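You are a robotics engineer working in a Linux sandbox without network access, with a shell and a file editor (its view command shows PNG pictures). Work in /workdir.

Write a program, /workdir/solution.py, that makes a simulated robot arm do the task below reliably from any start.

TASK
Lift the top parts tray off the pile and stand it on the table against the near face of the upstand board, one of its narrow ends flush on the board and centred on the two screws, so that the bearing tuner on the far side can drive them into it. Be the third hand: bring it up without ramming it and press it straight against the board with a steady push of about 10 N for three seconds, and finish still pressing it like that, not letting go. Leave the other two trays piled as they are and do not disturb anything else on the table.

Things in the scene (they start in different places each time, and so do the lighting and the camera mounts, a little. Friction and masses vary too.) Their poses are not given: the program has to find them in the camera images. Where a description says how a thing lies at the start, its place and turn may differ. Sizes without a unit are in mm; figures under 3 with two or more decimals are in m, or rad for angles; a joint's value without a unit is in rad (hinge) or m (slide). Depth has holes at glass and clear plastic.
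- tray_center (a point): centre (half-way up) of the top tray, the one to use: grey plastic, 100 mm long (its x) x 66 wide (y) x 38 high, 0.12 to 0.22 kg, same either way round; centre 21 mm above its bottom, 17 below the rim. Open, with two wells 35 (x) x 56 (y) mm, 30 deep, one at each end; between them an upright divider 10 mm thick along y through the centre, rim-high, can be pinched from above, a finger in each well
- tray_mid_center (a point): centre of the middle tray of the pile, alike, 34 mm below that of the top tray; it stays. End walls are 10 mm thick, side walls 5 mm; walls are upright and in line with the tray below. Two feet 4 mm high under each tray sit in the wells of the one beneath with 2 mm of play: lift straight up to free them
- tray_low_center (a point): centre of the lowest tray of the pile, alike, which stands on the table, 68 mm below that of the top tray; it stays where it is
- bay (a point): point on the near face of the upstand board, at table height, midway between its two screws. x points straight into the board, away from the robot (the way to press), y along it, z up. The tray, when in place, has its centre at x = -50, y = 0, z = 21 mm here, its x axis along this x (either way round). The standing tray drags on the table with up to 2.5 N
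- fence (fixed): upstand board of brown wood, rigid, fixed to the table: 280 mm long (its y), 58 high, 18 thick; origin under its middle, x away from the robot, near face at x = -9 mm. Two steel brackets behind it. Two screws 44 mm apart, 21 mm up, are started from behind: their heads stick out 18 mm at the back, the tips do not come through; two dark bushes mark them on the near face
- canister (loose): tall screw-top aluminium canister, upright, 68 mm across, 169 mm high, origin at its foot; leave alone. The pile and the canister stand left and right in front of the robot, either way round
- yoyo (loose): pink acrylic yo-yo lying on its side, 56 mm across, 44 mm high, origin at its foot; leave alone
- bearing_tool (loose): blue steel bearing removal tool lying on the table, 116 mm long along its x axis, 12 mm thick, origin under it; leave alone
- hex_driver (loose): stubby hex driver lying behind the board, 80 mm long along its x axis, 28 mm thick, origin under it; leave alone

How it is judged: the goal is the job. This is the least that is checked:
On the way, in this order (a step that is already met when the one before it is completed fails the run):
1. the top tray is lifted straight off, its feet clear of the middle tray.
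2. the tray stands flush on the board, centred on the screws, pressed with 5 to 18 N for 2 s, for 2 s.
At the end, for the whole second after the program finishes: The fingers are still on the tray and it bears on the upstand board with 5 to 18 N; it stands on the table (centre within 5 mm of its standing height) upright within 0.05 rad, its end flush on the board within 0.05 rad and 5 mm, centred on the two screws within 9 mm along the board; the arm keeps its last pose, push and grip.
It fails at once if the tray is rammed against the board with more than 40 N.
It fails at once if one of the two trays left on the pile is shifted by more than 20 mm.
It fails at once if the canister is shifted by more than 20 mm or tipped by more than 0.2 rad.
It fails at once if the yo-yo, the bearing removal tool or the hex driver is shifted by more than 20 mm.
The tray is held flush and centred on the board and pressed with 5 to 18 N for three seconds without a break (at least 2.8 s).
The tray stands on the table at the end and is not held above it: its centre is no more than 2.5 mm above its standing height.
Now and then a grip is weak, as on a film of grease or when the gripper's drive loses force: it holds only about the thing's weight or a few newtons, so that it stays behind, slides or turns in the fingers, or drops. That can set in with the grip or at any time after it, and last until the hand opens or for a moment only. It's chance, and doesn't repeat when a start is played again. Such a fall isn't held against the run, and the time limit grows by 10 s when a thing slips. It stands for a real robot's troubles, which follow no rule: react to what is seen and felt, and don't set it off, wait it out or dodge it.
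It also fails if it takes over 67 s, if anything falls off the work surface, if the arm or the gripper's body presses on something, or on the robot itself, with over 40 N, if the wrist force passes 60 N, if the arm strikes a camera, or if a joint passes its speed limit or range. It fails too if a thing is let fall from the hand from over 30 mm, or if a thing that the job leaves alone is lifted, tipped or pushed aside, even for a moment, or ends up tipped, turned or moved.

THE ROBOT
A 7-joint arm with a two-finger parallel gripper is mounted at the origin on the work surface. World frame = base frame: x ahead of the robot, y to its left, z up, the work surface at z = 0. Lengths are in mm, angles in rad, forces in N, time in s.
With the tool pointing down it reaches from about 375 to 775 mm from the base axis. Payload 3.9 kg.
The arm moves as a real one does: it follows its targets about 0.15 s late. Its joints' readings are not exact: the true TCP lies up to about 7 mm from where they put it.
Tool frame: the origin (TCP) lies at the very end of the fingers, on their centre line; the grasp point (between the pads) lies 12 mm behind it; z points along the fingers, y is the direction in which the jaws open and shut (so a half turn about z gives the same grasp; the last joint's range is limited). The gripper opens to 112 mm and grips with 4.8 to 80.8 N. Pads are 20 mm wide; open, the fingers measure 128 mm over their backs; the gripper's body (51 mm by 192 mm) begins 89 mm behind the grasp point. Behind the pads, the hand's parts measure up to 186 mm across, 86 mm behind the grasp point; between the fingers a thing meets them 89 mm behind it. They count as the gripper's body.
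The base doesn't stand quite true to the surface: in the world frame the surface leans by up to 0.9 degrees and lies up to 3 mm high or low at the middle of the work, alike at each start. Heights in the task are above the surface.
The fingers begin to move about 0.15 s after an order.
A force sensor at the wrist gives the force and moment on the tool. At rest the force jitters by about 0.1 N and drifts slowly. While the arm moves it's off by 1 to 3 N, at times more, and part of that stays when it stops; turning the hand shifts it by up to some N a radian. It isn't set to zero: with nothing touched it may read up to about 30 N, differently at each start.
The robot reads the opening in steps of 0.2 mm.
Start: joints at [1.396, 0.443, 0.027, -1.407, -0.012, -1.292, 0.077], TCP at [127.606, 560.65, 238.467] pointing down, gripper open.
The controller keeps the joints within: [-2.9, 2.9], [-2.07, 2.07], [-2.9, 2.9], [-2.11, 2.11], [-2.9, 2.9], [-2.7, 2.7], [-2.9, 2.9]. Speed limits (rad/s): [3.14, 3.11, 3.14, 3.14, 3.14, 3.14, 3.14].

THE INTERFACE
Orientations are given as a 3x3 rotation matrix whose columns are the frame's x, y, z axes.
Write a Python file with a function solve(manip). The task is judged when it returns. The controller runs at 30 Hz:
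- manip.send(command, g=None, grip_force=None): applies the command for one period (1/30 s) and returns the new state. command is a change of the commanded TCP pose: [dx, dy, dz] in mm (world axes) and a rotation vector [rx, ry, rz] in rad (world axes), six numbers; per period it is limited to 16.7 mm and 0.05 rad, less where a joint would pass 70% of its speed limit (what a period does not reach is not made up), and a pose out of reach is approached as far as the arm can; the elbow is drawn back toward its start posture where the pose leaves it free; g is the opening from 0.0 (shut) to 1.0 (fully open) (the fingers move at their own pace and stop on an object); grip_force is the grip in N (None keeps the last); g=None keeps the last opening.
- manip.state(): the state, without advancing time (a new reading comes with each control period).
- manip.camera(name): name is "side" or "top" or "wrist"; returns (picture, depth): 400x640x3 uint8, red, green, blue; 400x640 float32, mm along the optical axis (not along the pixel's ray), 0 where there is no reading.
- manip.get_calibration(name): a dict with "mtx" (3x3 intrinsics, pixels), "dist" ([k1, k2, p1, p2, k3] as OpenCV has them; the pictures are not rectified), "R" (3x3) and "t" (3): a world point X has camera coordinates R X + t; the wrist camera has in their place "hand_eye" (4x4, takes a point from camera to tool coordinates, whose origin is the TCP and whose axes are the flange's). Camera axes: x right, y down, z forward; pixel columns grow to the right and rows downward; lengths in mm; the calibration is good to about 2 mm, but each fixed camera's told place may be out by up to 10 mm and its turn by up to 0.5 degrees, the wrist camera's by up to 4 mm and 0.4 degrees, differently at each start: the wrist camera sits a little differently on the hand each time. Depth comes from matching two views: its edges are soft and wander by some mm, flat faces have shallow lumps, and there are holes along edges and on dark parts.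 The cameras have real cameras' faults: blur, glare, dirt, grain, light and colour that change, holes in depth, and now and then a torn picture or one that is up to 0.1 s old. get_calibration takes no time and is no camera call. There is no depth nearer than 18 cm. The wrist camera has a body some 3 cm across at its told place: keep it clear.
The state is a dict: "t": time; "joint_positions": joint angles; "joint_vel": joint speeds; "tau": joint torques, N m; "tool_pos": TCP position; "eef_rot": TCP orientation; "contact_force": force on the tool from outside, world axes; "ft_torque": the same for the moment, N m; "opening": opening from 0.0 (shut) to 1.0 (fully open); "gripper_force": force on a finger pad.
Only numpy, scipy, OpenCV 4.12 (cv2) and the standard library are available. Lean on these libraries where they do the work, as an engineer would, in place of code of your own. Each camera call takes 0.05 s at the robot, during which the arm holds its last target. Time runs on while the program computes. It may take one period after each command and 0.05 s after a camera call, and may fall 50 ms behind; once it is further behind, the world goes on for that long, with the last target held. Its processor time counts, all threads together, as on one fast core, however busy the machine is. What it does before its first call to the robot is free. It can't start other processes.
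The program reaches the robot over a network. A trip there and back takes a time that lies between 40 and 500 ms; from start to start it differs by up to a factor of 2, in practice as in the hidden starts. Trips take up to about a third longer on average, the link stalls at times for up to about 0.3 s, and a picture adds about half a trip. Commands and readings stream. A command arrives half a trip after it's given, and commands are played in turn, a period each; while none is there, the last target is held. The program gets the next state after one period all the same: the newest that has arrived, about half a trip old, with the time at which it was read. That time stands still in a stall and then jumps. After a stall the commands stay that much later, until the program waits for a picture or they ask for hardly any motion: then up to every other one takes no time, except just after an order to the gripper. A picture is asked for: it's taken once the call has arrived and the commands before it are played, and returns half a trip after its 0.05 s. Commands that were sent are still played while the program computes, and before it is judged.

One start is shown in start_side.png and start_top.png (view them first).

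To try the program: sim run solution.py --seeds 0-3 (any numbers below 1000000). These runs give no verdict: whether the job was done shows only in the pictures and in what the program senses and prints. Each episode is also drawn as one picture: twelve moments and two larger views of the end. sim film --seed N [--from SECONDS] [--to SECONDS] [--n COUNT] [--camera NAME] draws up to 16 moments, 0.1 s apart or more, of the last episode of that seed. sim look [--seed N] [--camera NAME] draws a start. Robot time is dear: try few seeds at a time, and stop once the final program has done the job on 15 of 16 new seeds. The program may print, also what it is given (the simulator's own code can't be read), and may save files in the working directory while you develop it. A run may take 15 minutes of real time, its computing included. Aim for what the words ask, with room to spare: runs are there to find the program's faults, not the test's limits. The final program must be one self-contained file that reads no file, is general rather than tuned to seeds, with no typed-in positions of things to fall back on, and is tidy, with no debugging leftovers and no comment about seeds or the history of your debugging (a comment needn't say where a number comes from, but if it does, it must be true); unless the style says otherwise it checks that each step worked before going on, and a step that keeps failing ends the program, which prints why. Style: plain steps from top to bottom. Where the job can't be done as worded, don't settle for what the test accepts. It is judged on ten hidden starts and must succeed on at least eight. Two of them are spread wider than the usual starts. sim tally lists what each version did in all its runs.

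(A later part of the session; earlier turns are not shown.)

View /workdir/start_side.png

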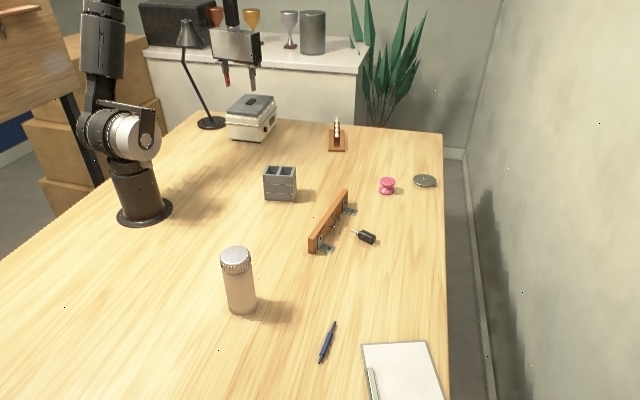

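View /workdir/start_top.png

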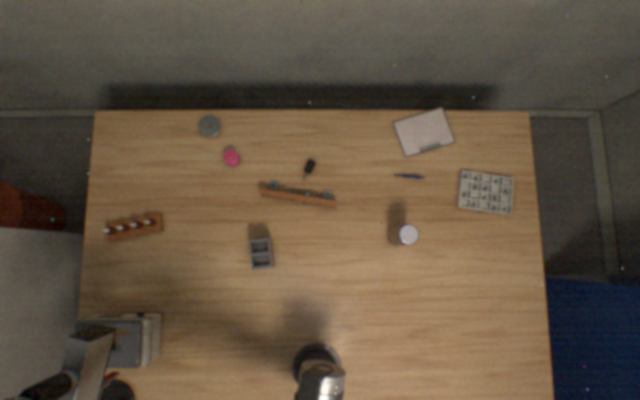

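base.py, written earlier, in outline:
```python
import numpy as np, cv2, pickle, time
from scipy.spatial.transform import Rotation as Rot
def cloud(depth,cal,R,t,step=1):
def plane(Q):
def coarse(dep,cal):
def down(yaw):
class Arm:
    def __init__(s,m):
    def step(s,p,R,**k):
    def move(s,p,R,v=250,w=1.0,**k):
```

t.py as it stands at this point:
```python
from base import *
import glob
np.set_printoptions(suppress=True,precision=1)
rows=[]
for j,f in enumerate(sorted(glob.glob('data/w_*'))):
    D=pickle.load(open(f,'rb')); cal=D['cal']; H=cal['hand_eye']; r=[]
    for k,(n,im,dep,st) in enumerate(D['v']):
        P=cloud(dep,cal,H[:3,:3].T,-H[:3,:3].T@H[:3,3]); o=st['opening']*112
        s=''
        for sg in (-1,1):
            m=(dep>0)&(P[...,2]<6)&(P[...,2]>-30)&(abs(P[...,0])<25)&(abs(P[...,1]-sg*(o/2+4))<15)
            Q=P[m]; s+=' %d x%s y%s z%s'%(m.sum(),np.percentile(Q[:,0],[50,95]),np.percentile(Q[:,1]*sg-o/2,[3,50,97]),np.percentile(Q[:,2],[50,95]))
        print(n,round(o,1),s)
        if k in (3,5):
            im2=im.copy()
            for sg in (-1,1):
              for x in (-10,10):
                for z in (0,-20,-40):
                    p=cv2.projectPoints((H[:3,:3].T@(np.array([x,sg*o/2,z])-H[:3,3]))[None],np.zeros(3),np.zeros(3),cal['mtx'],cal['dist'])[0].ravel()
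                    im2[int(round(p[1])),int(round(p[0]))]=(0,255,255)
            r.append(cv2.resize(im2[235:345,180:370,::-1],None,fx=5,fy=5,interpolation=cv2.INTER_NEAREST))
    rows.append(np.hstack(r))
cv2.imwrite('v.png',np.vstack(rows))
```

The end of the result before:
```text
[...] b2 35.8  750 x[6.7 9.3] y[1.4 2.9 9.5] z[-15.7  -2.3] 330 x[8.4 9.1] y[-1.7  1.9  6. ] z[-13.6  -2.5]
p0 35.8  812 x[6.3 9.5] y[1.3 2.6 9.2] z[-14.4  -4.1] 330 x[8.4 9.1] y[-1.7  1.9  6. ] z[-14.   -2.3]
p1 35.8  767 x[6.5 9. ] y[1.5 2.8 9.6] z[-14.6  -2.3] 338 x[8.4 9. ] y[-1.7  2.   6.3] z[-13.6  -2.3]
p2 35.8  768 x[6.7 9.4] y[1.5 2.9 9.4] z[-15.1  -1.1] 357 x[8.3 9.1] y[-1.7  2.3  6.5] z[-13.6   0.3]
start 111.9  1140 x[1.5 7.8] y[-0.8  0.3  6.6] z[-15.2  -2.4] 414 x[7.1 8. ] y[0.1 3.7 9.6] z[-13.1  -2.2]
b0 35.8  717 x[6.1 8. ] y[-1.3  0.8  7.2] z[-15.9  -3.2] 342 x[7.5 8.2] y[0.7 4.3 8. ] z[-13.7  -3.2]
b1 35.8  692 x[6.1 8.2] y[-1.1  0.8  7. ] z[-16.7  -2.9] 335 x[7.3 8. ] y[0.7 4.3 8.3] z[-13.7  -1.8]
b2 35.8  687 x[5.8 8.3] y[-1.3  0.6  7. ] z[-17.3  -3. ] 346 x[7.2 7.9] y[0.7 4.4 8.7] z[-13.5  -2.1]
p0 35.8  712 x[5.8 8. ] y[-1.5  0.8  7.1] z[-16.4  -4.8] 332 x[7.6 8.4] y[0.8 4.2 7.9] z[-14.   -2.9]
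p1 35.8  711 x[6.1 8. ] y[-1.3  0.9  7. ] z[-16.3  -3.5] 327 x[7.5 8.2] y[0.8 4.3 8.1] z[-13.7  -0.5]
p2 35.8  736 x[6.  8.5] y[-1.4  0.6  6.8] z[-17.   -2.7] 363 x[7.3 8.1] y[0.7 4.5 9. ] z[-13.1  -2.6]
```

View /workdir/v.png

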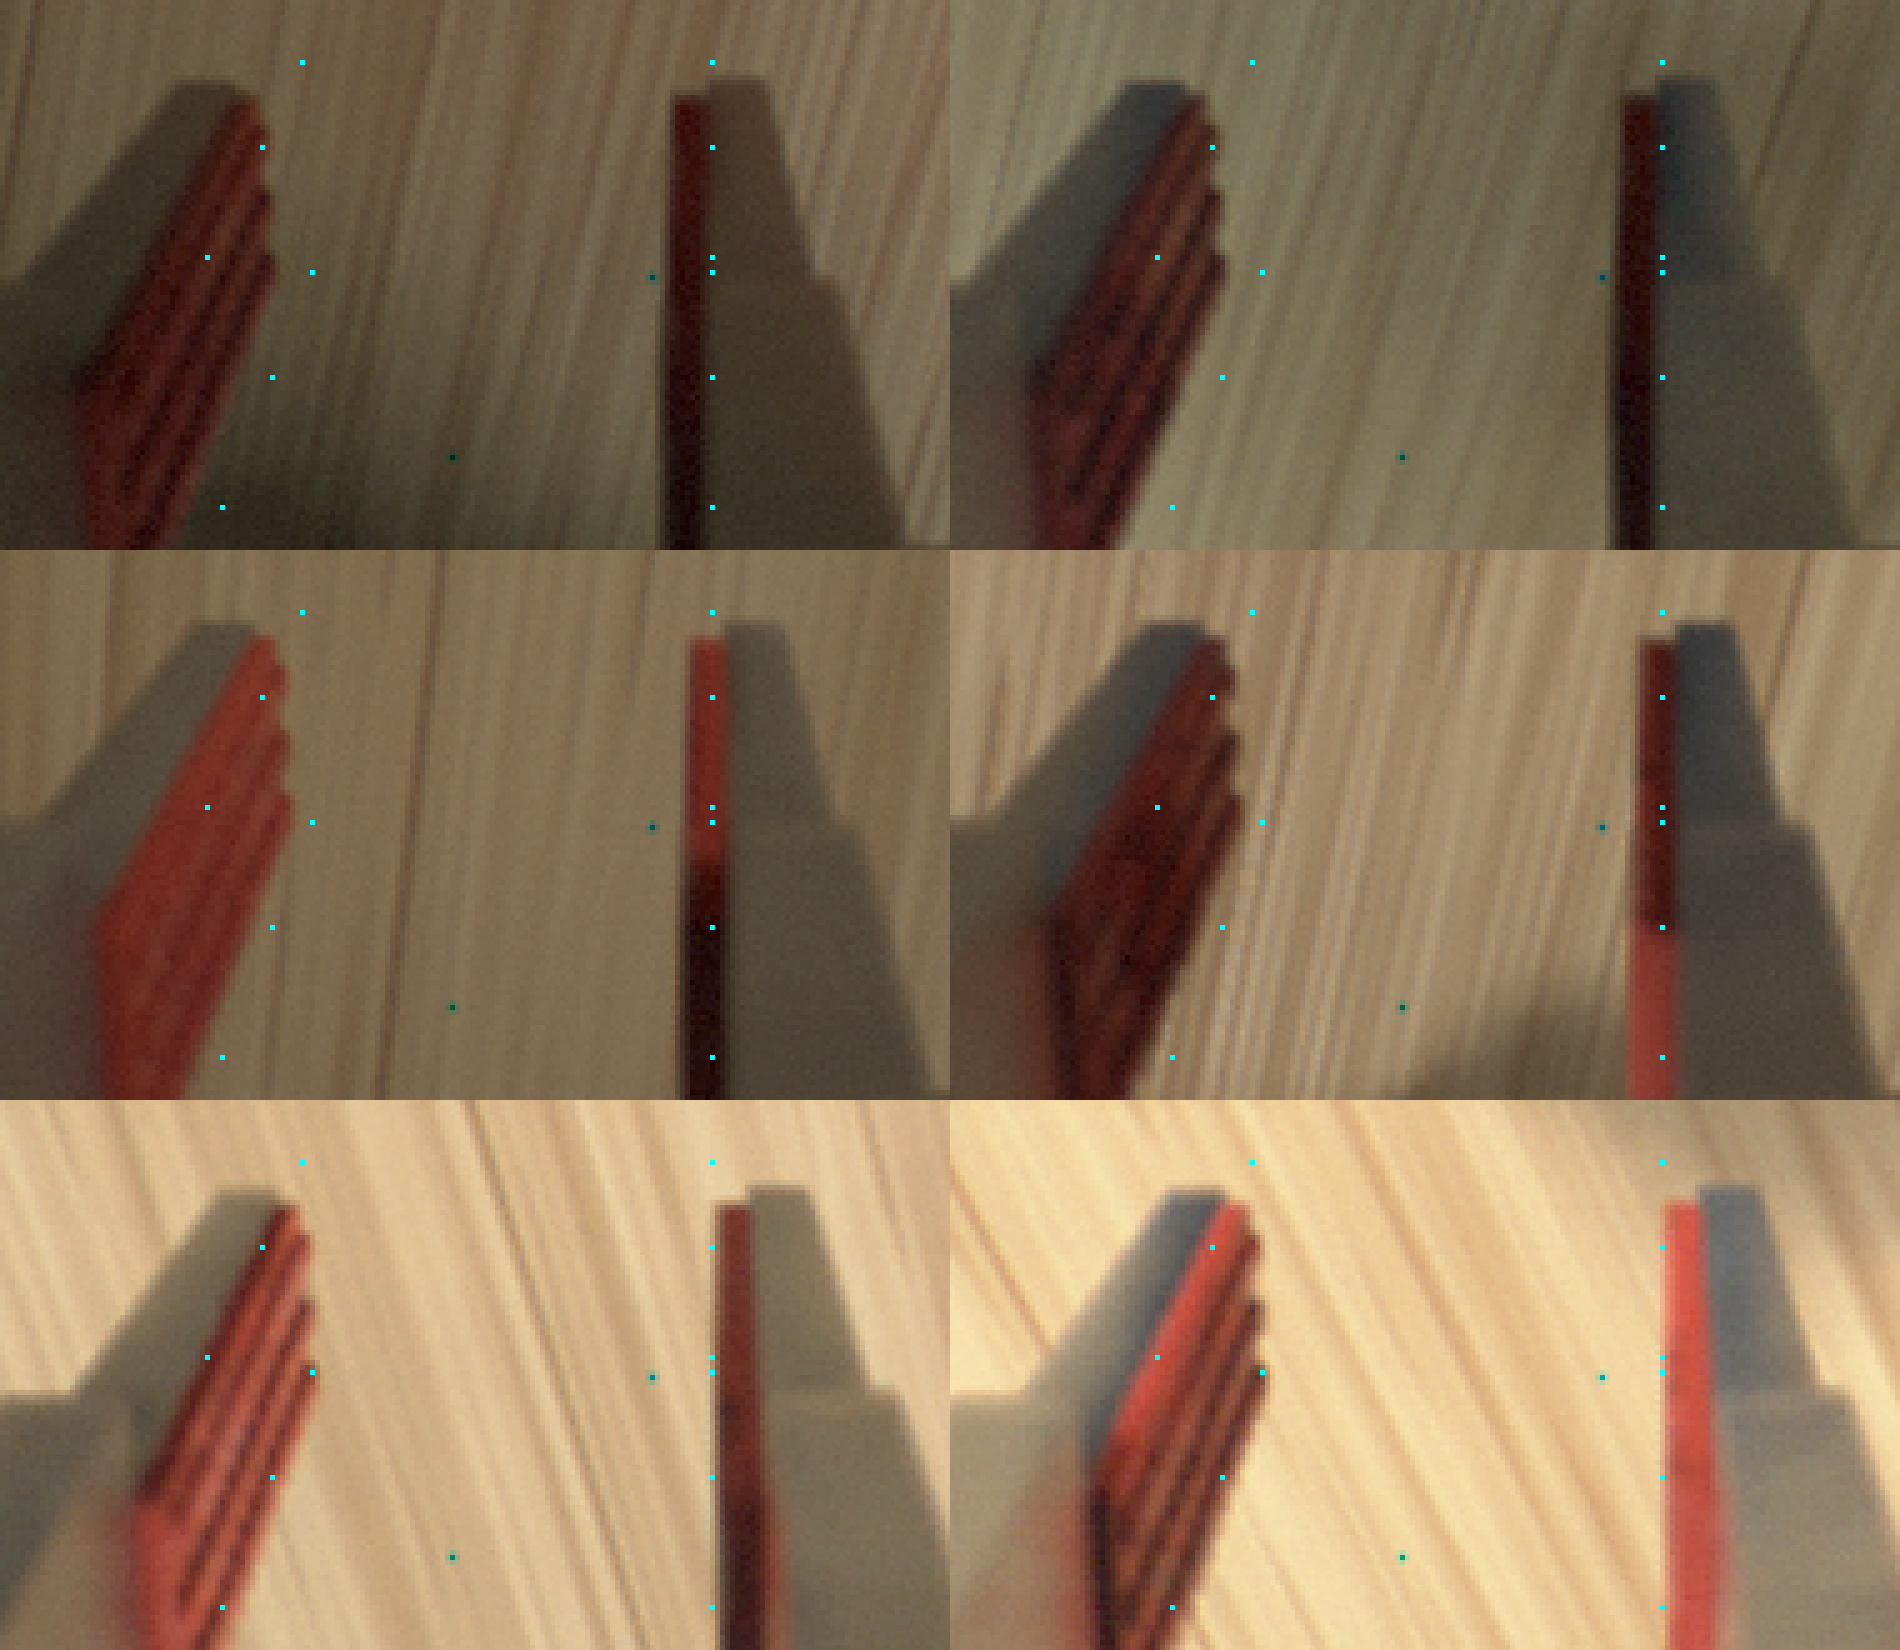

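```bash
cd /workdir; python3 -c "import matplotlib; print(matplotlib.__version__)"; cat > t.py <<'E'
from base import *
import glob
np.set_printoptions(suppress=True,precision=2,linewidth=200)
D=pickle.load(open('data/w_452.pkl','rb'))
for p,R,s in D['log'][-125::3]:
    print(round(s['t'],2),p,s['tool_pos']-p,Rot.from_matrix(s['eef_rot']@R.T).as_rotvec()*1000,s['contact_force'],abs(s['joint_vel']).max().round(3))
E
python3 t.py
```

```text
16.93 [ 483.71 -194.09  230.  ] [17.19 79.3   1.52] [ -1.28  -2.01 137.39] [-2.29 -5.6  -3.19] 0.399
17.02 [ 478.83 -216.17  230.  ] [15.04 77.29  2.08] [ -0.97  -2.94 132.93] [-3.73 -5.21 -3.56] 0.406
17.12 [ 474.22 -236.98  230.  ] [14.46 74.06  3.05] [ -1.91  -6.37 127.07] [-3.47 -5.01 -3.53] 0.41
17.23 [ 469.96 -256.28  230.  ] [14.53 69.76  3.31] [ -3.43  -9.46 119.94] [-3.04 -4.97 -4.87] 0.409
17.32 [ 466.07 -273.86  230.  ] [13.46 64.93  3.3 ] [ -3.9   -9.5  111.41] [-3.4  -5.74 -4.8 ] 0.399
17.43 [ 462.61 -289.51  230.  ] [12.12 59.37  3.3 ] [ -4.24  -9.24 101.57] [-3.63 -5.6  -4.43] 0.382
17.52 [ 459.61 -303.06  230.  ] [10.64 53.13  3.32] [-4.56 -9.03 90.57] [-2.92 -4.94 -3.66] 0.361
17.62 [ 457.11 -314.36  230.  ] [ 9.02 46.28  3.33] [-4.85 -8.82 78.53] [-3.56 -4.87 -3.62] 0.334
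17.73 [ 455.14 -323.28  230.  ] [ 7.15 38.72  3.37] [-5.24 -8.58 65.2 ] [-2.55 -3.72 -3.66] 0.303
17.82 [ 453.71 -329.73  230.  ] [ 4.81 30.21  3.48] [-5.56 -6.86 50.05] [-2.83 -4.4  -3.75] 0.267
17.93 [ 452.85 -333.63  230.  ] [ 2.51 20.97  2.91] [-5.77 -4.06 34.03] [-3.13 -4.95 -3.59] 0.228
18.02 [ 452.56 -334.93  230.  ] [ 1.53 13.43  1.77] [-3.67 -2.42 21.78] [-2.9  -4.7  -3.88] 0.185
18.12 [ 452.56 -334.93  230.  ] [1.17 7.6  0.9 ] [-0.99 -2.27 12.32] [-2.89 -5.1  -3.45] 0.143
18.23 [ 452.56 -334.93  230.  ] [1.03 4.   0.47] [ 1.48 -3.07  3.76] [-3.15 -4.93 -3.49] 0.101
18.32 [ 452.56 -334.93  230.  ] [0.53 1.66 0.41] [ 0.73 -2.02  0.55] [-3.09 -4.9  -3.32] 0.071
18.43 [ 452.56 -334.93  230.  ] [0.54 0.92 0.04] [ 0.36 -0.78  0.1 ] [-3.25 -4.53 -3.47] 0.073
18.52 [ 452.56 -334.93  230.  ] [ 0.9   0.57 -0.33] [0.05 0.1  0.4 ] [-3.21 -4.43 -3.41] 0.066
18.62 [ 452.56 -334.93  230.  ] [ 1.23  0.21 -0.68] [-0.18  0.87  0.53] [-3.08 -4.78 -3.88] 0.064
18.73 [ 452.56 -334.93  230.  ] [ 1.53 -0.15 -1.  ] [-0.31  1.48  0.53] [-2.8  -4.94 -4.08] 0.062
19.13 [ 451.99 -333.01  226.28] [ 0.56 -1.44  4.34] [-0.51  0.55  0.01] [-2.83 -4.95 -3.68] 0.006
19.23 [ 449.33 -324.11  209.02] [  3.06 -10.34  21.65] [-0.59  0.67 -0.17] [-2.79 -5.05 -3.83] 0.006
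19.33 [ 445.77 -312.22  185.98] [  6.03 -21.54  43.59] [-0.24  1.63 -0.51] [-2.89 -5.01 -2.77] 0.111
19.43 [ 443.11 -303.32  168.72] [  6.93 -28.54  52.9 ] [-1.51 -0.56 -4.65] [-2.82 -5.42 -2.69] 0.376
19.53 [ 442.53 -301.4   165.  ] [  3.73 -23.89  40.48] [-1.93  0.04 -8.05] [-2.8  -5.71 -3.28] 0.546
19.63 [ 442.53 -301.4   165.  ] [ -0.03 -13.98  21.13] [-2.11  1.66 -7.61] [-3.35 -4.62 -4.45] 0.498
19.73 [ 442.53 -301.4   165.  ] [-2.48 -6.08  8.01] [-1.52  2.52 -5.83] [-3.59 -4.35 -4.71] 0.233
19.83 [ 442.53 -301.4   165.  ] [-2.05 -3.    3.43] [-1.8   0.47 -4.83] [-2.81 -4.67 -4.12] 0.081
19.93 [ 442.53 -301.4   165.  ] [-0.84 -1.55  2.08] [-1.46 -1.46 -3.97] [-3.09 -4.86 -3.66] 0.035
20.04 [ 442.53 -301.4   165.  ] [ 0.01 -0.16  1.28] [-0.77 -1.58 -2.06] [-3.39 -4.77 -3.59] 0.033
20.13 [ 442.53 -301.4   165.  ] [0.48 0.7  0.81] [-0.92 -0.74  0.29] [-3.2  -4.55 -3.59] 0.033
20.5 [ 442.53 -301.4   165.  ] [ 0.92  1.87 -0.27] [-0.4   1.13  3.12] [-2.88 -4.69 -3.84] 0.023
20.6 [ 444.   -306.31  159.87] [-0.91  6.01  5.38] [-0.96  0.31  1.6 ] [-3.15 -4.83 -3.54] 0.013
20.7 [ 447.55 -318.16  147.5 ] [-4.7  17.4  18.01] [-1.25 -0.12  0.65] [-2.91 -4.82 -3.15] 0.015
20.79 [ 451.09 -330.02  135.13] [-7.92 28.12 30.27] [-1.99 -2.13 -0.56] [-3.06 -4.02 -3.25] 0.068
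20.9 [ 452.56 -334.93  130.  ] [-8.4  26.84 30.26] [-2.86 -4.57 -0.44] [-3.91 -4.75 -3.17] 0.225
21.0 [ 452.56 -334.93  130.  ] [-4.77 15.28 18.23] [-3.01 -3.8  -0.81] [-2.94 -4.24 -3.61] 0.334
21.1 [ 452.56 -334.93  130.  ] [-2.57  5.44  5.91] [-0.98  0.4  -2.31] [-2.67 -5.42 -4.79] 0.218
21.2 [ 452.56 -334.93  130.  ] [-1.86  1.44  0.4 ] [ 0.5   2.79 -2.73] [-2.79 -4.68 -4.66] 0.047
21.3 [ 452.56 -334.93  130.  ] [-0.86  0.53  0.09] [-0.25  1.38 -1.49] [-2.96 -4.43 -3.56] 0.027
21.39 [ 452.56 -334.93  130.  ] [-0.27  0.54  0.03] [-0.52  0.86  0.21] [-3.18 -4.56 -3.45] 0.025
21.5 [ 452.56 -334.93  130.  ] [ 0.11  0.56 -0.1 ] [-0.61  0.76  1.9 ] [-3.34 -4.49 -3.34] 0.023
21.6 [ 452.56 -334.93  130.  ] [ 0.3   0.44 -0.21] [-0.7   0.75  1.89] [-3.09 -4.64 -3.56] 0.024
Traceback (most recent call last):
  File "<string>", line 1, in <module>
    import matplotlib; print(matplotlib.__version__)
    ^^^^^^^^^^^^^^^^^
ModuleNotFoundError: No module named 'matplotlib'
```

```bash
cd /workdir; cat > vis.py <<'E'
import cv2
import numpy as np
from scipy.optimize import least_squares
from scipy.spatial.transform import Rotation

TRAY_LENGTH, TRAY_WIDTH, TRAY_HEIGHT = 100.0, 66.0, 38.0
PILE_HEIGHT = 106.0
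DIVIDER, WELL_LENGTH, WELL_WIDTH, WELL_DEPTH = 10.0, 35.0, 56.0, 30.0
BOARD_LENGTH, BOARD_HEIGHT, BOARD_THICKNESS = 280.0, 58.0, 18.0
SCREW_SPACING, SCREW_HEIGHT = 44.0, 21.0
FULL_OPENING = 112.0

def pose(position=(0, 0, 0), rotvec=(0, 0, 0)):
    matrix = np.eye(4)
    matrix[:3, :3] = Rotation.from_rotvec(rotvec).as_matrix()
    matrix[:3, 3] = position
    return matrix

def planar(x=0.0, y=0.0, z=0.0, yaw=0.0):
    return pose((x, y, z), (0, 0, yaw))

def apply(frame, points):
    return points @ frame[:3, :3].T + frame[:3, 3]

inv = np.linalg.inv

def tool_pose(state):
    tool = pose(state["tool_pos"])
    tool[:3, :3] = state["eef_rot"]
    return tool

class View:
    def __init__(self, picture, depth, calibration, camera, stride=1):
        self.picture, self.calibration, self.camera = picture, calibration, camera
        rows, cols = np.nonzero(depth[::stride,::stride])
        rows, cols = rows*stride, cols*stride
        rays = cv2.undistortPoints(np.c_[cols, rows].astype(np.float32)[:, None], calibration["mtx"], calibration["dist"])[:, 0]
        self.cloud = np.c_[rays, np.ones(len(rays))] * depth[rows, cols, None]

    def points(self, frame):
        return apply(inv(frame) @ self.camera, self.cloud)

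    def pixels(self, frame, points):
        local = apply(inv(self.camera) @ frame, points.reshape(-1, 3))
        pixels, _ = cv2.projectPoints(local, np.zeros(3), np.zeros(3), self.calibration["mtx"], self.calibration["dist"])
        return pixels.reshape(*points.shape[:-1], 2).astype(np.float32)

def fit_table(view, guess, radius):
    points = view.points(guess)[::7]
    points = points[(np.hypot(points[:, 0], points[:, 1]) < radius) & (abs(points[:, 2]) < 30)]
    design = np.c_[points[:, :2], np.ones(len(points))]
    plane = np.array([0, 0, np.median(points[:, 2])])
    for tolerance in (15, 8, 4):
        near = abs(design @ plane - points[:, 2]) < tolerance
        plane = np.linalg.lstsq(design[near], points[near, 2], rcond=None)[0]
    return guess @ pose((0, 0, plane[2]), (plane[1], -plane[0], 0))

def box_distance(x, y, length, width):
    return np.maximum(abs(x) - length / 2, abs(y) - width / 2)
def pile_outline(x, y): return box_distance(x, y, TRAY_LENGTH, TRAY_WIDTH)
def board_outline(x, y): return box_distance(x, y, BOARD_THICKNESS, BOARD_LENGTH)
def rim_outline(x, y):
    wells = box_distance(abs(x) - (DIVIDER + WELL_LENGTH) / 2, y, WELL_LENGTH, WELL_WIDTH)
    return np.maximum(pile_outline(x, y), -wells)

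def match_outline(points, on_level, outline, size, reach, cell, yaws):
    half = int((reach + size / 2) / cell)+ 4
    edges = (np.arange(-half, half + 2) - 0.5) * cell
    votes = np.histogram2d(points[:, 1], points[:, 0], [edges, edges], weights=np.where(on_level, 1.0, -1.0))[0]
    raster = np.sign(votes).astype(np.float32)
    ...
E
cat > solution.py <<'E'
"""Lift the top tray off the pile, stand it against the upstand board and press it there.

Lengths are in mm, angles in rad, forces in N. Poses are 4x4 matrices in the world frame.
A tray's frame lies at the middle of its rim, x along its length and z up.
"""
import cv2
import numpy as np
from numpy.linalg import inv, norm
from scipy.optimize import least_squares
from scipy.spatial.transform import Rotation

cv2.setNumThreads(1)

# The things
TRAY_LENGTH, TRAY_WIDTH, TRAY_HEIGHT, PILE_HEIGHT = 100.0, 66.0, 38.0, 106.0
DIVIDER, WELL_LENGTH, WELL_WIDTH, WELL_DEPTH = 10.0, 35.0, 56.0, 30.0
BOARD_LENGTH, BOARD_HEIGHT, BOARD_THICKNESS = 280.0, 58.0, 18.0
SCREW_SPACING, SCREW_HEIGHT = 44.0, 21.0

# The robot
RATE = 30
FULL_OPENING = 112.0
WRIST_RANGE = 2.3       # largest turn of the hand away from the arm's own direction

# The job
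ENTRY_OPENING = 34.0    # puts each finger in the middle of its well
GRIP_DEPTH = 22.0       # fingertips below the rim
GRIP_FORCE = 50.0
TRAVEL_HEIGHT = 250.0   # fingertips above the canister
LIFT = 32.0
STAND_OFF = 15.0        # gap to the board where the tray is set down
PUSH = 10.0


class StepFailed(Exception):
    """A step did not work; the message says why."""


# ---------------------------------------------------------------- poses

def pose(position=(0, 0, 0), rotvec=(0, 0, 0)):
    matrix = np.eye(4)
    matrix[:3, :3] = Rotation.from_rotvec(rotvec).as_matrix()
    matrix[:3, 3] = position
    return matrix


def shift(x=0.0, y=0.0, z=0.0, yaw=0.0):
    return pose((x, y, z), (0, 0, yaw))


def transform(frame, points):
    return points @ frame[:3, :3].T + frame[:3, 3]


def turn_between(start, end):
    return Rotation.from_matrix(end[:3, :3] @ start[:3, :3].T).as_rotvec()


def heading(frame):
    return np.arctan2(frame[1, 0], frame[0, 0])


def azimuth(frame):
    return np.arctan2(frame[1, 3], frame[0, 3])


def wrap(angle):
    return (angle + np.pi) % (2 * np.pi) - np.pi


def wrist_turn(tool):
    return wrap(heading(tool) - azimuth(tool))


# The tool in a tray's frame: fingers down, jaws along the tray, camera on its +y side.
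DOWN = pose(rotvec=np.pi * np.sqrt([0.5, 0.5, 0]))
GRASP = shift(z=-GRIP_DEPTH) @ DOWN


# ---------------------------------------------------------------- seeing

class View:
    """A picture with its depth points and the camera's pose."""

    def __init__(self, picture, depth, calibration, camera):
        self.picture, self.camera = picture, camera
        self.lens = calibration["mtx"], calibration["dist"]
        rows, cols = np.nonzero(depth)
        rays = cv2.undistortPoints(np.c_[cols, rows].astype(np.float32)[:, None], *self.lens)
        self.cloud = np.c_[rays[:, 0], np.ones(len(rows))] * depth[rows, cols, None]

    def points(self, frame):
        """The depth points in the given frame."""
        return transform(inv(frame) @ self.camera, self.cloud)

    def colours(self, frame, points):
        """The picture's colours at a 2-D array of points given in the frame."""
        local = transform(inv(self.camera) @ frame, points.reshape(-1, 3))
        pixels, _ = cv2.projectPoints(local, np.zeros(3), np.zeros(3), *self.lens)
        pixels = pixels.reshape(*points.shape[:2], 2).astype(np.float32)
        return cv2.remap(self.picture.astype(np.float32), pixels, None, cv2.INTER_LINEAR,
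                         borderMode=cv2.BORDER_REPLICATE)


def box(x, y, length, width):
    """Signed distance from a rectangle's outline, negative inside."""
    return np.maximum(abs(x) - length / 2, abs(y) - width / 2)


def board_shape(x, y):
    return box(x, y, BOARD_THICKNESS, BOARD_LENGTH)


def pile_shape(x, y):
    return box(x, y, TRAY_LENGTH, TRAY_WIDTH)


def rim_shape(x, y):
    wells = box(abs(x) - (DIVIDER + WELL_LENGTH) / 2, y, WELL_LENGTH, WELL_WIDTH)
    return np.maximum(pile_shape(x, y), -wells)


def fit_table(view, guess, radius):
    """The guessed frame, raised and tilted to lie in the table's surface."""
    points = view.points(guess)[::7]
    points = points[(norm(points[:, :2], axis=1) < radius) & (abs(points[:, 2]) < 30)]
    if len(points) < 500:
        raise StepFailed("the table is not in view")
    design = np.c_[points[:, :2], np.ones(len(points))]
    plane = np.array([0, 0, np.median(points[:, 2])])
    for tolerance in (15, 8, 4):
        near = abs(design @ plane - points[:, 2]) < tolerance
        plane = np.linalg.lstsq(design[near], points[near, 2], rcond=None)[0]
    return guess @ pose((0, 0, plane[2]), (plane[1], -plane[0], 0))


def match_shape(points, heights, shape, size, reach, cell, yaws):
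    """Find a flat shape among the points whose height lies in a range.

    Returns its pose in the points' frame and a score that is 1 for a perfect match.
    """
    half = int(size / 2 / cell) + 4
    span = half + int(reach / cell)
    bins = [2 * span + 1] * 2
    limits = [np.array([-1, 1]) * (span + 0.5) * cell] * 2
    votes = np.where((points[:, 2] > heights[0]) & (points[:, 2] < heights[1]), 1.0, -0.5)
    raster = np.sign(np.histogram2d(points[:, 1], points[:, 0], bins, limits, weights=votes)[0])
    y, x = np.mgrid[-half:half + 1, -half:half + 1] * cell
    best_score, best = -np.inf, None
    for yaw in yaws:
        cos, sin = np.cos(yaw), np.sin(yaw)
        distance = shape(cos * x + sin * y, cos * y - sin * x)
        inside, around = distance <= 0, (distance > cell) & (distance < 4 * cell)
        template = inside / inside.sum() - around / around.sum()
        scores = cv2.matchTemplate(raster.astype(np.float32), template.astype(np.float32),
                                   cv2.TM_CCORR) / 2
        _, score, _, corner = cv2.minMaxLoc(scores)
        if score > best_score:
            best_score, best = score, shift(*(np.add(corner, half - span) * cell), yaw=yaw)
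    return best, best_score


def refine_shape(points, shape):
    """The small move in the plane that brings a shape best over the points on it."""
    points = points[shape(points[:, 0], points[:, 1]) < 5]
    points = points[::len(points) // 3000 + 1]

    def overhang(move):
        local = transform(inv(shift(move[0], move[1], yaw=move[2] / 50)), points)
        return np.logaddexp(0, shape(local[:, 0], local[:, 1]) + 1)

    move = least_squares(overhang, np.zeros(3), loss="soft_l1", max_nfev=15).x
    return shift(move[0], move[1], yaw=move[2] / 50)


def find_pile_and_board(view):
    """Rough poses, at table height, of the pile and of the board's middle."""
    table = fit_table(view, shift(x=550), 400)
    points = view.points(table)
    points = points[(abs(points[:, 0]) < 380) & (abs(points[:, 1]) < 620)]
    pile, pile_score = match_shape(points, (68, 125), pile_shape, 120, 520, 5.0,
                                   np.arange(0, np.pi, 0.13))
    board, board_score = match_shape(points, (40, 72), board_shape, 282, 330, 5.0,
                                     np.arange(-0.8, 0.8, 0.04))
    print("coarse", pile_score, board_score)
    if pile_score < 0.55:
        raise StepFailed("the pile is not seen from above")
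    if board_score < 0.45:
        raise StepFailed("the board is not seen from above")
    return table @ pile, table @ board


def find_finger_offset(view, tool, opening):
    """How far along the tool's y the camera sees the jaws' middle from where it should be."""
    points = view.points(tool)
    points = points[(abs(points[:, 0]) < 20) & (points[:, 2] > -30) & (points[:, 2] < 6)]
    inner_faces = []
    for side in (-1, 1):
        outward = side * points[:, 1] - opening / 2
        outward = outward[abs(outward - 4) < 13]
        if len(outward) < 60:
            raise StepFailed("the fingertips are not seen")
        inner_faces.append(np.percentile(outward, 3))
    if abs(sum(inner_faces)) > 3:
        raise StepFailed("the fingertips are not seen as far apart as they are")
    return (inner_faces[1] - inner_faces[0]) / 2


def find_bay(view, board):
    """The point on the board's near face, at table height, midway between the two bushes."""
    board = fit_table(view, board, 260)
    for margin in (28, 14):
        points = view.points(board)
        top = points[(abs(points[:, 2] - BOARD_HEIGHT) < 4) & (abs(points[:, 0]) < margin)
                     & (abs(points[:, 1]) < 100)]
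        if len(top) < 1500:
            raise StepFailed("the board's top is not seen")
        dx, dy, x, y = cv2.fitLine(top[:, :2].astype(np.float32), cv2.DIST_L2, 0, 0.01, 0.01)[:, 0]
        board = board @ shift(x - y * dx / dy, yaw=-np.arctan(dx / dy))

    # Look at the face in the plane of the screws, where the bushes are two dark ovals.
    face = board @ shift(-BOARD_THICKNESS / 2)
    cell = 0.5
    y, x = np.mgrid[-100:100.1:cell, -9:9.1:cell]
    patch = view.colours(face, np.dstack([x, y, np.full_like(x, SCREW_HEIGHT)]))[..., 0]
    patch = np.log(patch + 5)
    patch -= np.median(patch, axis=0)
    ty, tx = np.mgrid[-34:34.1:cell, -4:4.1:cell]
    ovals = np.hypot(tx / 2.2, (abs(ty) - SCREW_SPACING / 2) / 5) < 1
    scores = cv2.matchTemplate(patch, -ovals.astype(np.float32), cv2.TM_CCOEFF_NORMED)
    _, score, _, (col, row) = cv2.minMaxLoc(scores)
    print("bushes", score, x[0, col] - tx[0, 0], y[row, 0] - ty[0, 0])
    if score < 0.72:
        raise StepFailed("the two bushes are not seen on the board")
    return face @ shift(x[0, col] - tx[0, 0], y[row, 0] - ty[0, 0])


def find_tray(view, guess, height, reach):
    """The upright tray whose rim is at the given height, near a guess at table height."""
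    table = fit_table(view, guess, 260)
    points = view.points(table)
    points = points[norm(points[:, :2], axis=1) < reach + 75]
    found, score = match_shape(points, (height - 6, height + 7), rim_shape, 120, reach, 2.0,
                               np.arange(-np.pi / 2, np.pi / 2, 0.07))
    print("tray", score)
    if score < 0.5:
        raise StepFailed(f"no upright tray is seen {height:.0f} mm above the table")
    points = transform(inv(found), points)
    rim = points[(abs(points[:, 2] - height) < 8) & (rim_shape(points[:, 0], points[:, 1]) < -1)]
    level = np.median(rim[:, 2])
    return table @ found @ refine_shape(points[abs(points[:, 2] - level) < 3], rim_shape) @ shift(z=level)
E
rm vis.py
cat > t.py <<'E'
from solution import *
import glob,pickle,time
np.set_printoptions(suppress=True,precision=2,linewidth=200)
def tp(s):
    T=pose(s['tool_pos']);T[:3,:3]=s['eef_rot'];return T
def P(n,T): print('   ',n,T[:3,3],'yaw %.3f'%heading(T),'n',T[:2,2]*1000)
for j,f in enumerate(sorted(glob.glob('data/w_*'))):
    D=pickle.load(open(f,'rb')); cal=D['cal']; H=cal['hand_eye']
    (im,dep),c=D['top']; E=np.eye(4);E[:3,:3]=c['R'];E[:3,3]=c['t']
    t=time.process_time(); pile,board=find_pile_and_board(View(im,dep,c,inv(E))); print(time.process_time()-t); P('pile',pile);P('board',board)
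    for n,im,dep,st in D['v'][1:]:
        t=time.process_time();T=tp(st); v=View(im,dep,cal,T@H); o=find_finger_offset(v,T,st['opening']*112); v.camera=T@shift(y=-o)@H
        t1=time.process_time()-t
        try: P(n,find_bay(v,board) if n[0]=='b' else find_tray(v,pile,106,40))
        except StepFailed as e: print(e)
        print('      off %.2f  cpu %.2f %.2f'%(o,t1,time.process_time()-t))
E
OMP_NUM_THREADS=1 python3 t.py
```

```text
coarse 0.8135170936584473 0.7676756381988525
0.06591893200000004
    pile [ 450.01 -334.98  -12.95] yaw 0.260 n [-7.92 -8.4 ]
    board [694.99 159.99  -6.85] yaw 0.200 n [-7.92 -8.4 ]
bushes 0.8421934843063354 1.5 -8.0
    b0 [691.24 150.79  -0.16] yaw 0.230 n [-15.31  -4.18]
      off -2.90  cpu 0.02 0.03
bushes 0.8558952808380127 1.5 -8.5
    b1 [690.74 150.2   -0.18] yaw 0.228 n [-15.13  -3.83]
      off -2.88  cpu 0.02 0.03
bushes 0.8585318326950073 1.0 -3.5
    b2 [691.7  155.48   2.16] yaw 0.225 n [-21.75  -7.53]
      off -2.87  cpu 0.02 0.03
tray 0.7459356188774109
    p0 [ 466.09 -343.35  103.44] yaw 0.280 n [-21.09   0.66]
      off -2.87  cpu 0.02 0.07
tray 0.7710548639297485
    p1 [ 464.69 -343.74  102.8 ] yaw 0.283 n [-20.06   0.47]
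      off -2.99  cpu 0.02 0.07
tray 0.6858530640602112
    p2 [ 465.49 -343.57  102.82] yaw 0.282 n [-20.3    0.61]
      off -2.85  cpu 0.02 0.07
coarse 0.6865619421005249 0.8033440113067627
0.061593027999999994
    pile [535.   380.    -3.31] yaw 0.260 n [-10.26   0.07]
    board [560.    40.    -3.03] yaw 0.120 n [-10.26   0.07]
bushes 0.8257552981376648 1.0 0.5
    b0 [555.46  39.75  -1.41] yaw 0.146 n [-19.97  -2.57]
      off -1.54  cpu 0.02 0.03
bushes 0.8630639314651489 1.5 1.0
    b1 [555.33  40.29  -1.01] yaw 0.141 n [-21.    -3.86]
      off -1.64  cpu 0.02 0.03
bushes 0.8663251996040344 1.0 3.5
    b2 [554.64  42.72  -1.11] yaw 0.140 n [-16.47  -2.94]
      off -1.53  cpu 0.02 0.03
tray 0.7617998123168945
    p0 [530.43 385.91 103.65] yaw 0.249 n [-16.77  -8.36]
      off -1.52  cpu 0.02 0.07
tray 0.7417442202568054
    p1 [529.54 386.15 103.51] yaw 0.248 n [-16.67  -7.48]
      off -1.59  cpu 0.02 0.07
tray 0.6006309390068054
    p2 [529.66 385.37 103.17] yaw 0.242 n [-15.85  -7.99]
      off -1.57  cpu 0.02 0.07
coarse 0.8851417303085327 0.8719562292098999
0.06433309999999981
    pile [ 555.   -165.     -0.06] yaw 2.730 n [-9.02 -2.04]
    board [694.99 -75.     1.39] yaw -0.240 n [-9.02 -2.04]
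bushes 0.8348140716552734 1.0 3.0
    b0 [682.05 -68.76   0.26] yaw -0.237 n [-12.17  -4.12]
      off 1.00  cpu 0.02 0.03
bushes 0.8450456261634827 1.0 2.5
    b1 [681.85 -69.22   0.12] yaw -0.238 n [-12.3   -3.53]
      off 0.93  cpu 0.02 0.03
bushes 0.872361958026886 1.0 8.0
    b2 [686.73 -64.73   3.03] yaw -0.243 n [-26.35  -1.32]
      off 1.00  cpu 0.02 0.03
tray 0.7862928509712219
    p0 [ 548.97 -157.44  104.84] yaw 2.774 n [-12.8   -3.27]
      off 1.13  cpu 0.02 0.07
tray 0.7574397325515747
    p1 [ 548.83 -157.21  104.67] yaw 2.769 n [-12.63  -3.47]
      off 1.03  cpu 0.02 0.07
tray 0.5925672054290771
    p2 [ 548.14 -157.81  104.02] yaw 2.768 n [-11.53  -3.88]
      off 1.06  cpu 0.02 0.08
```

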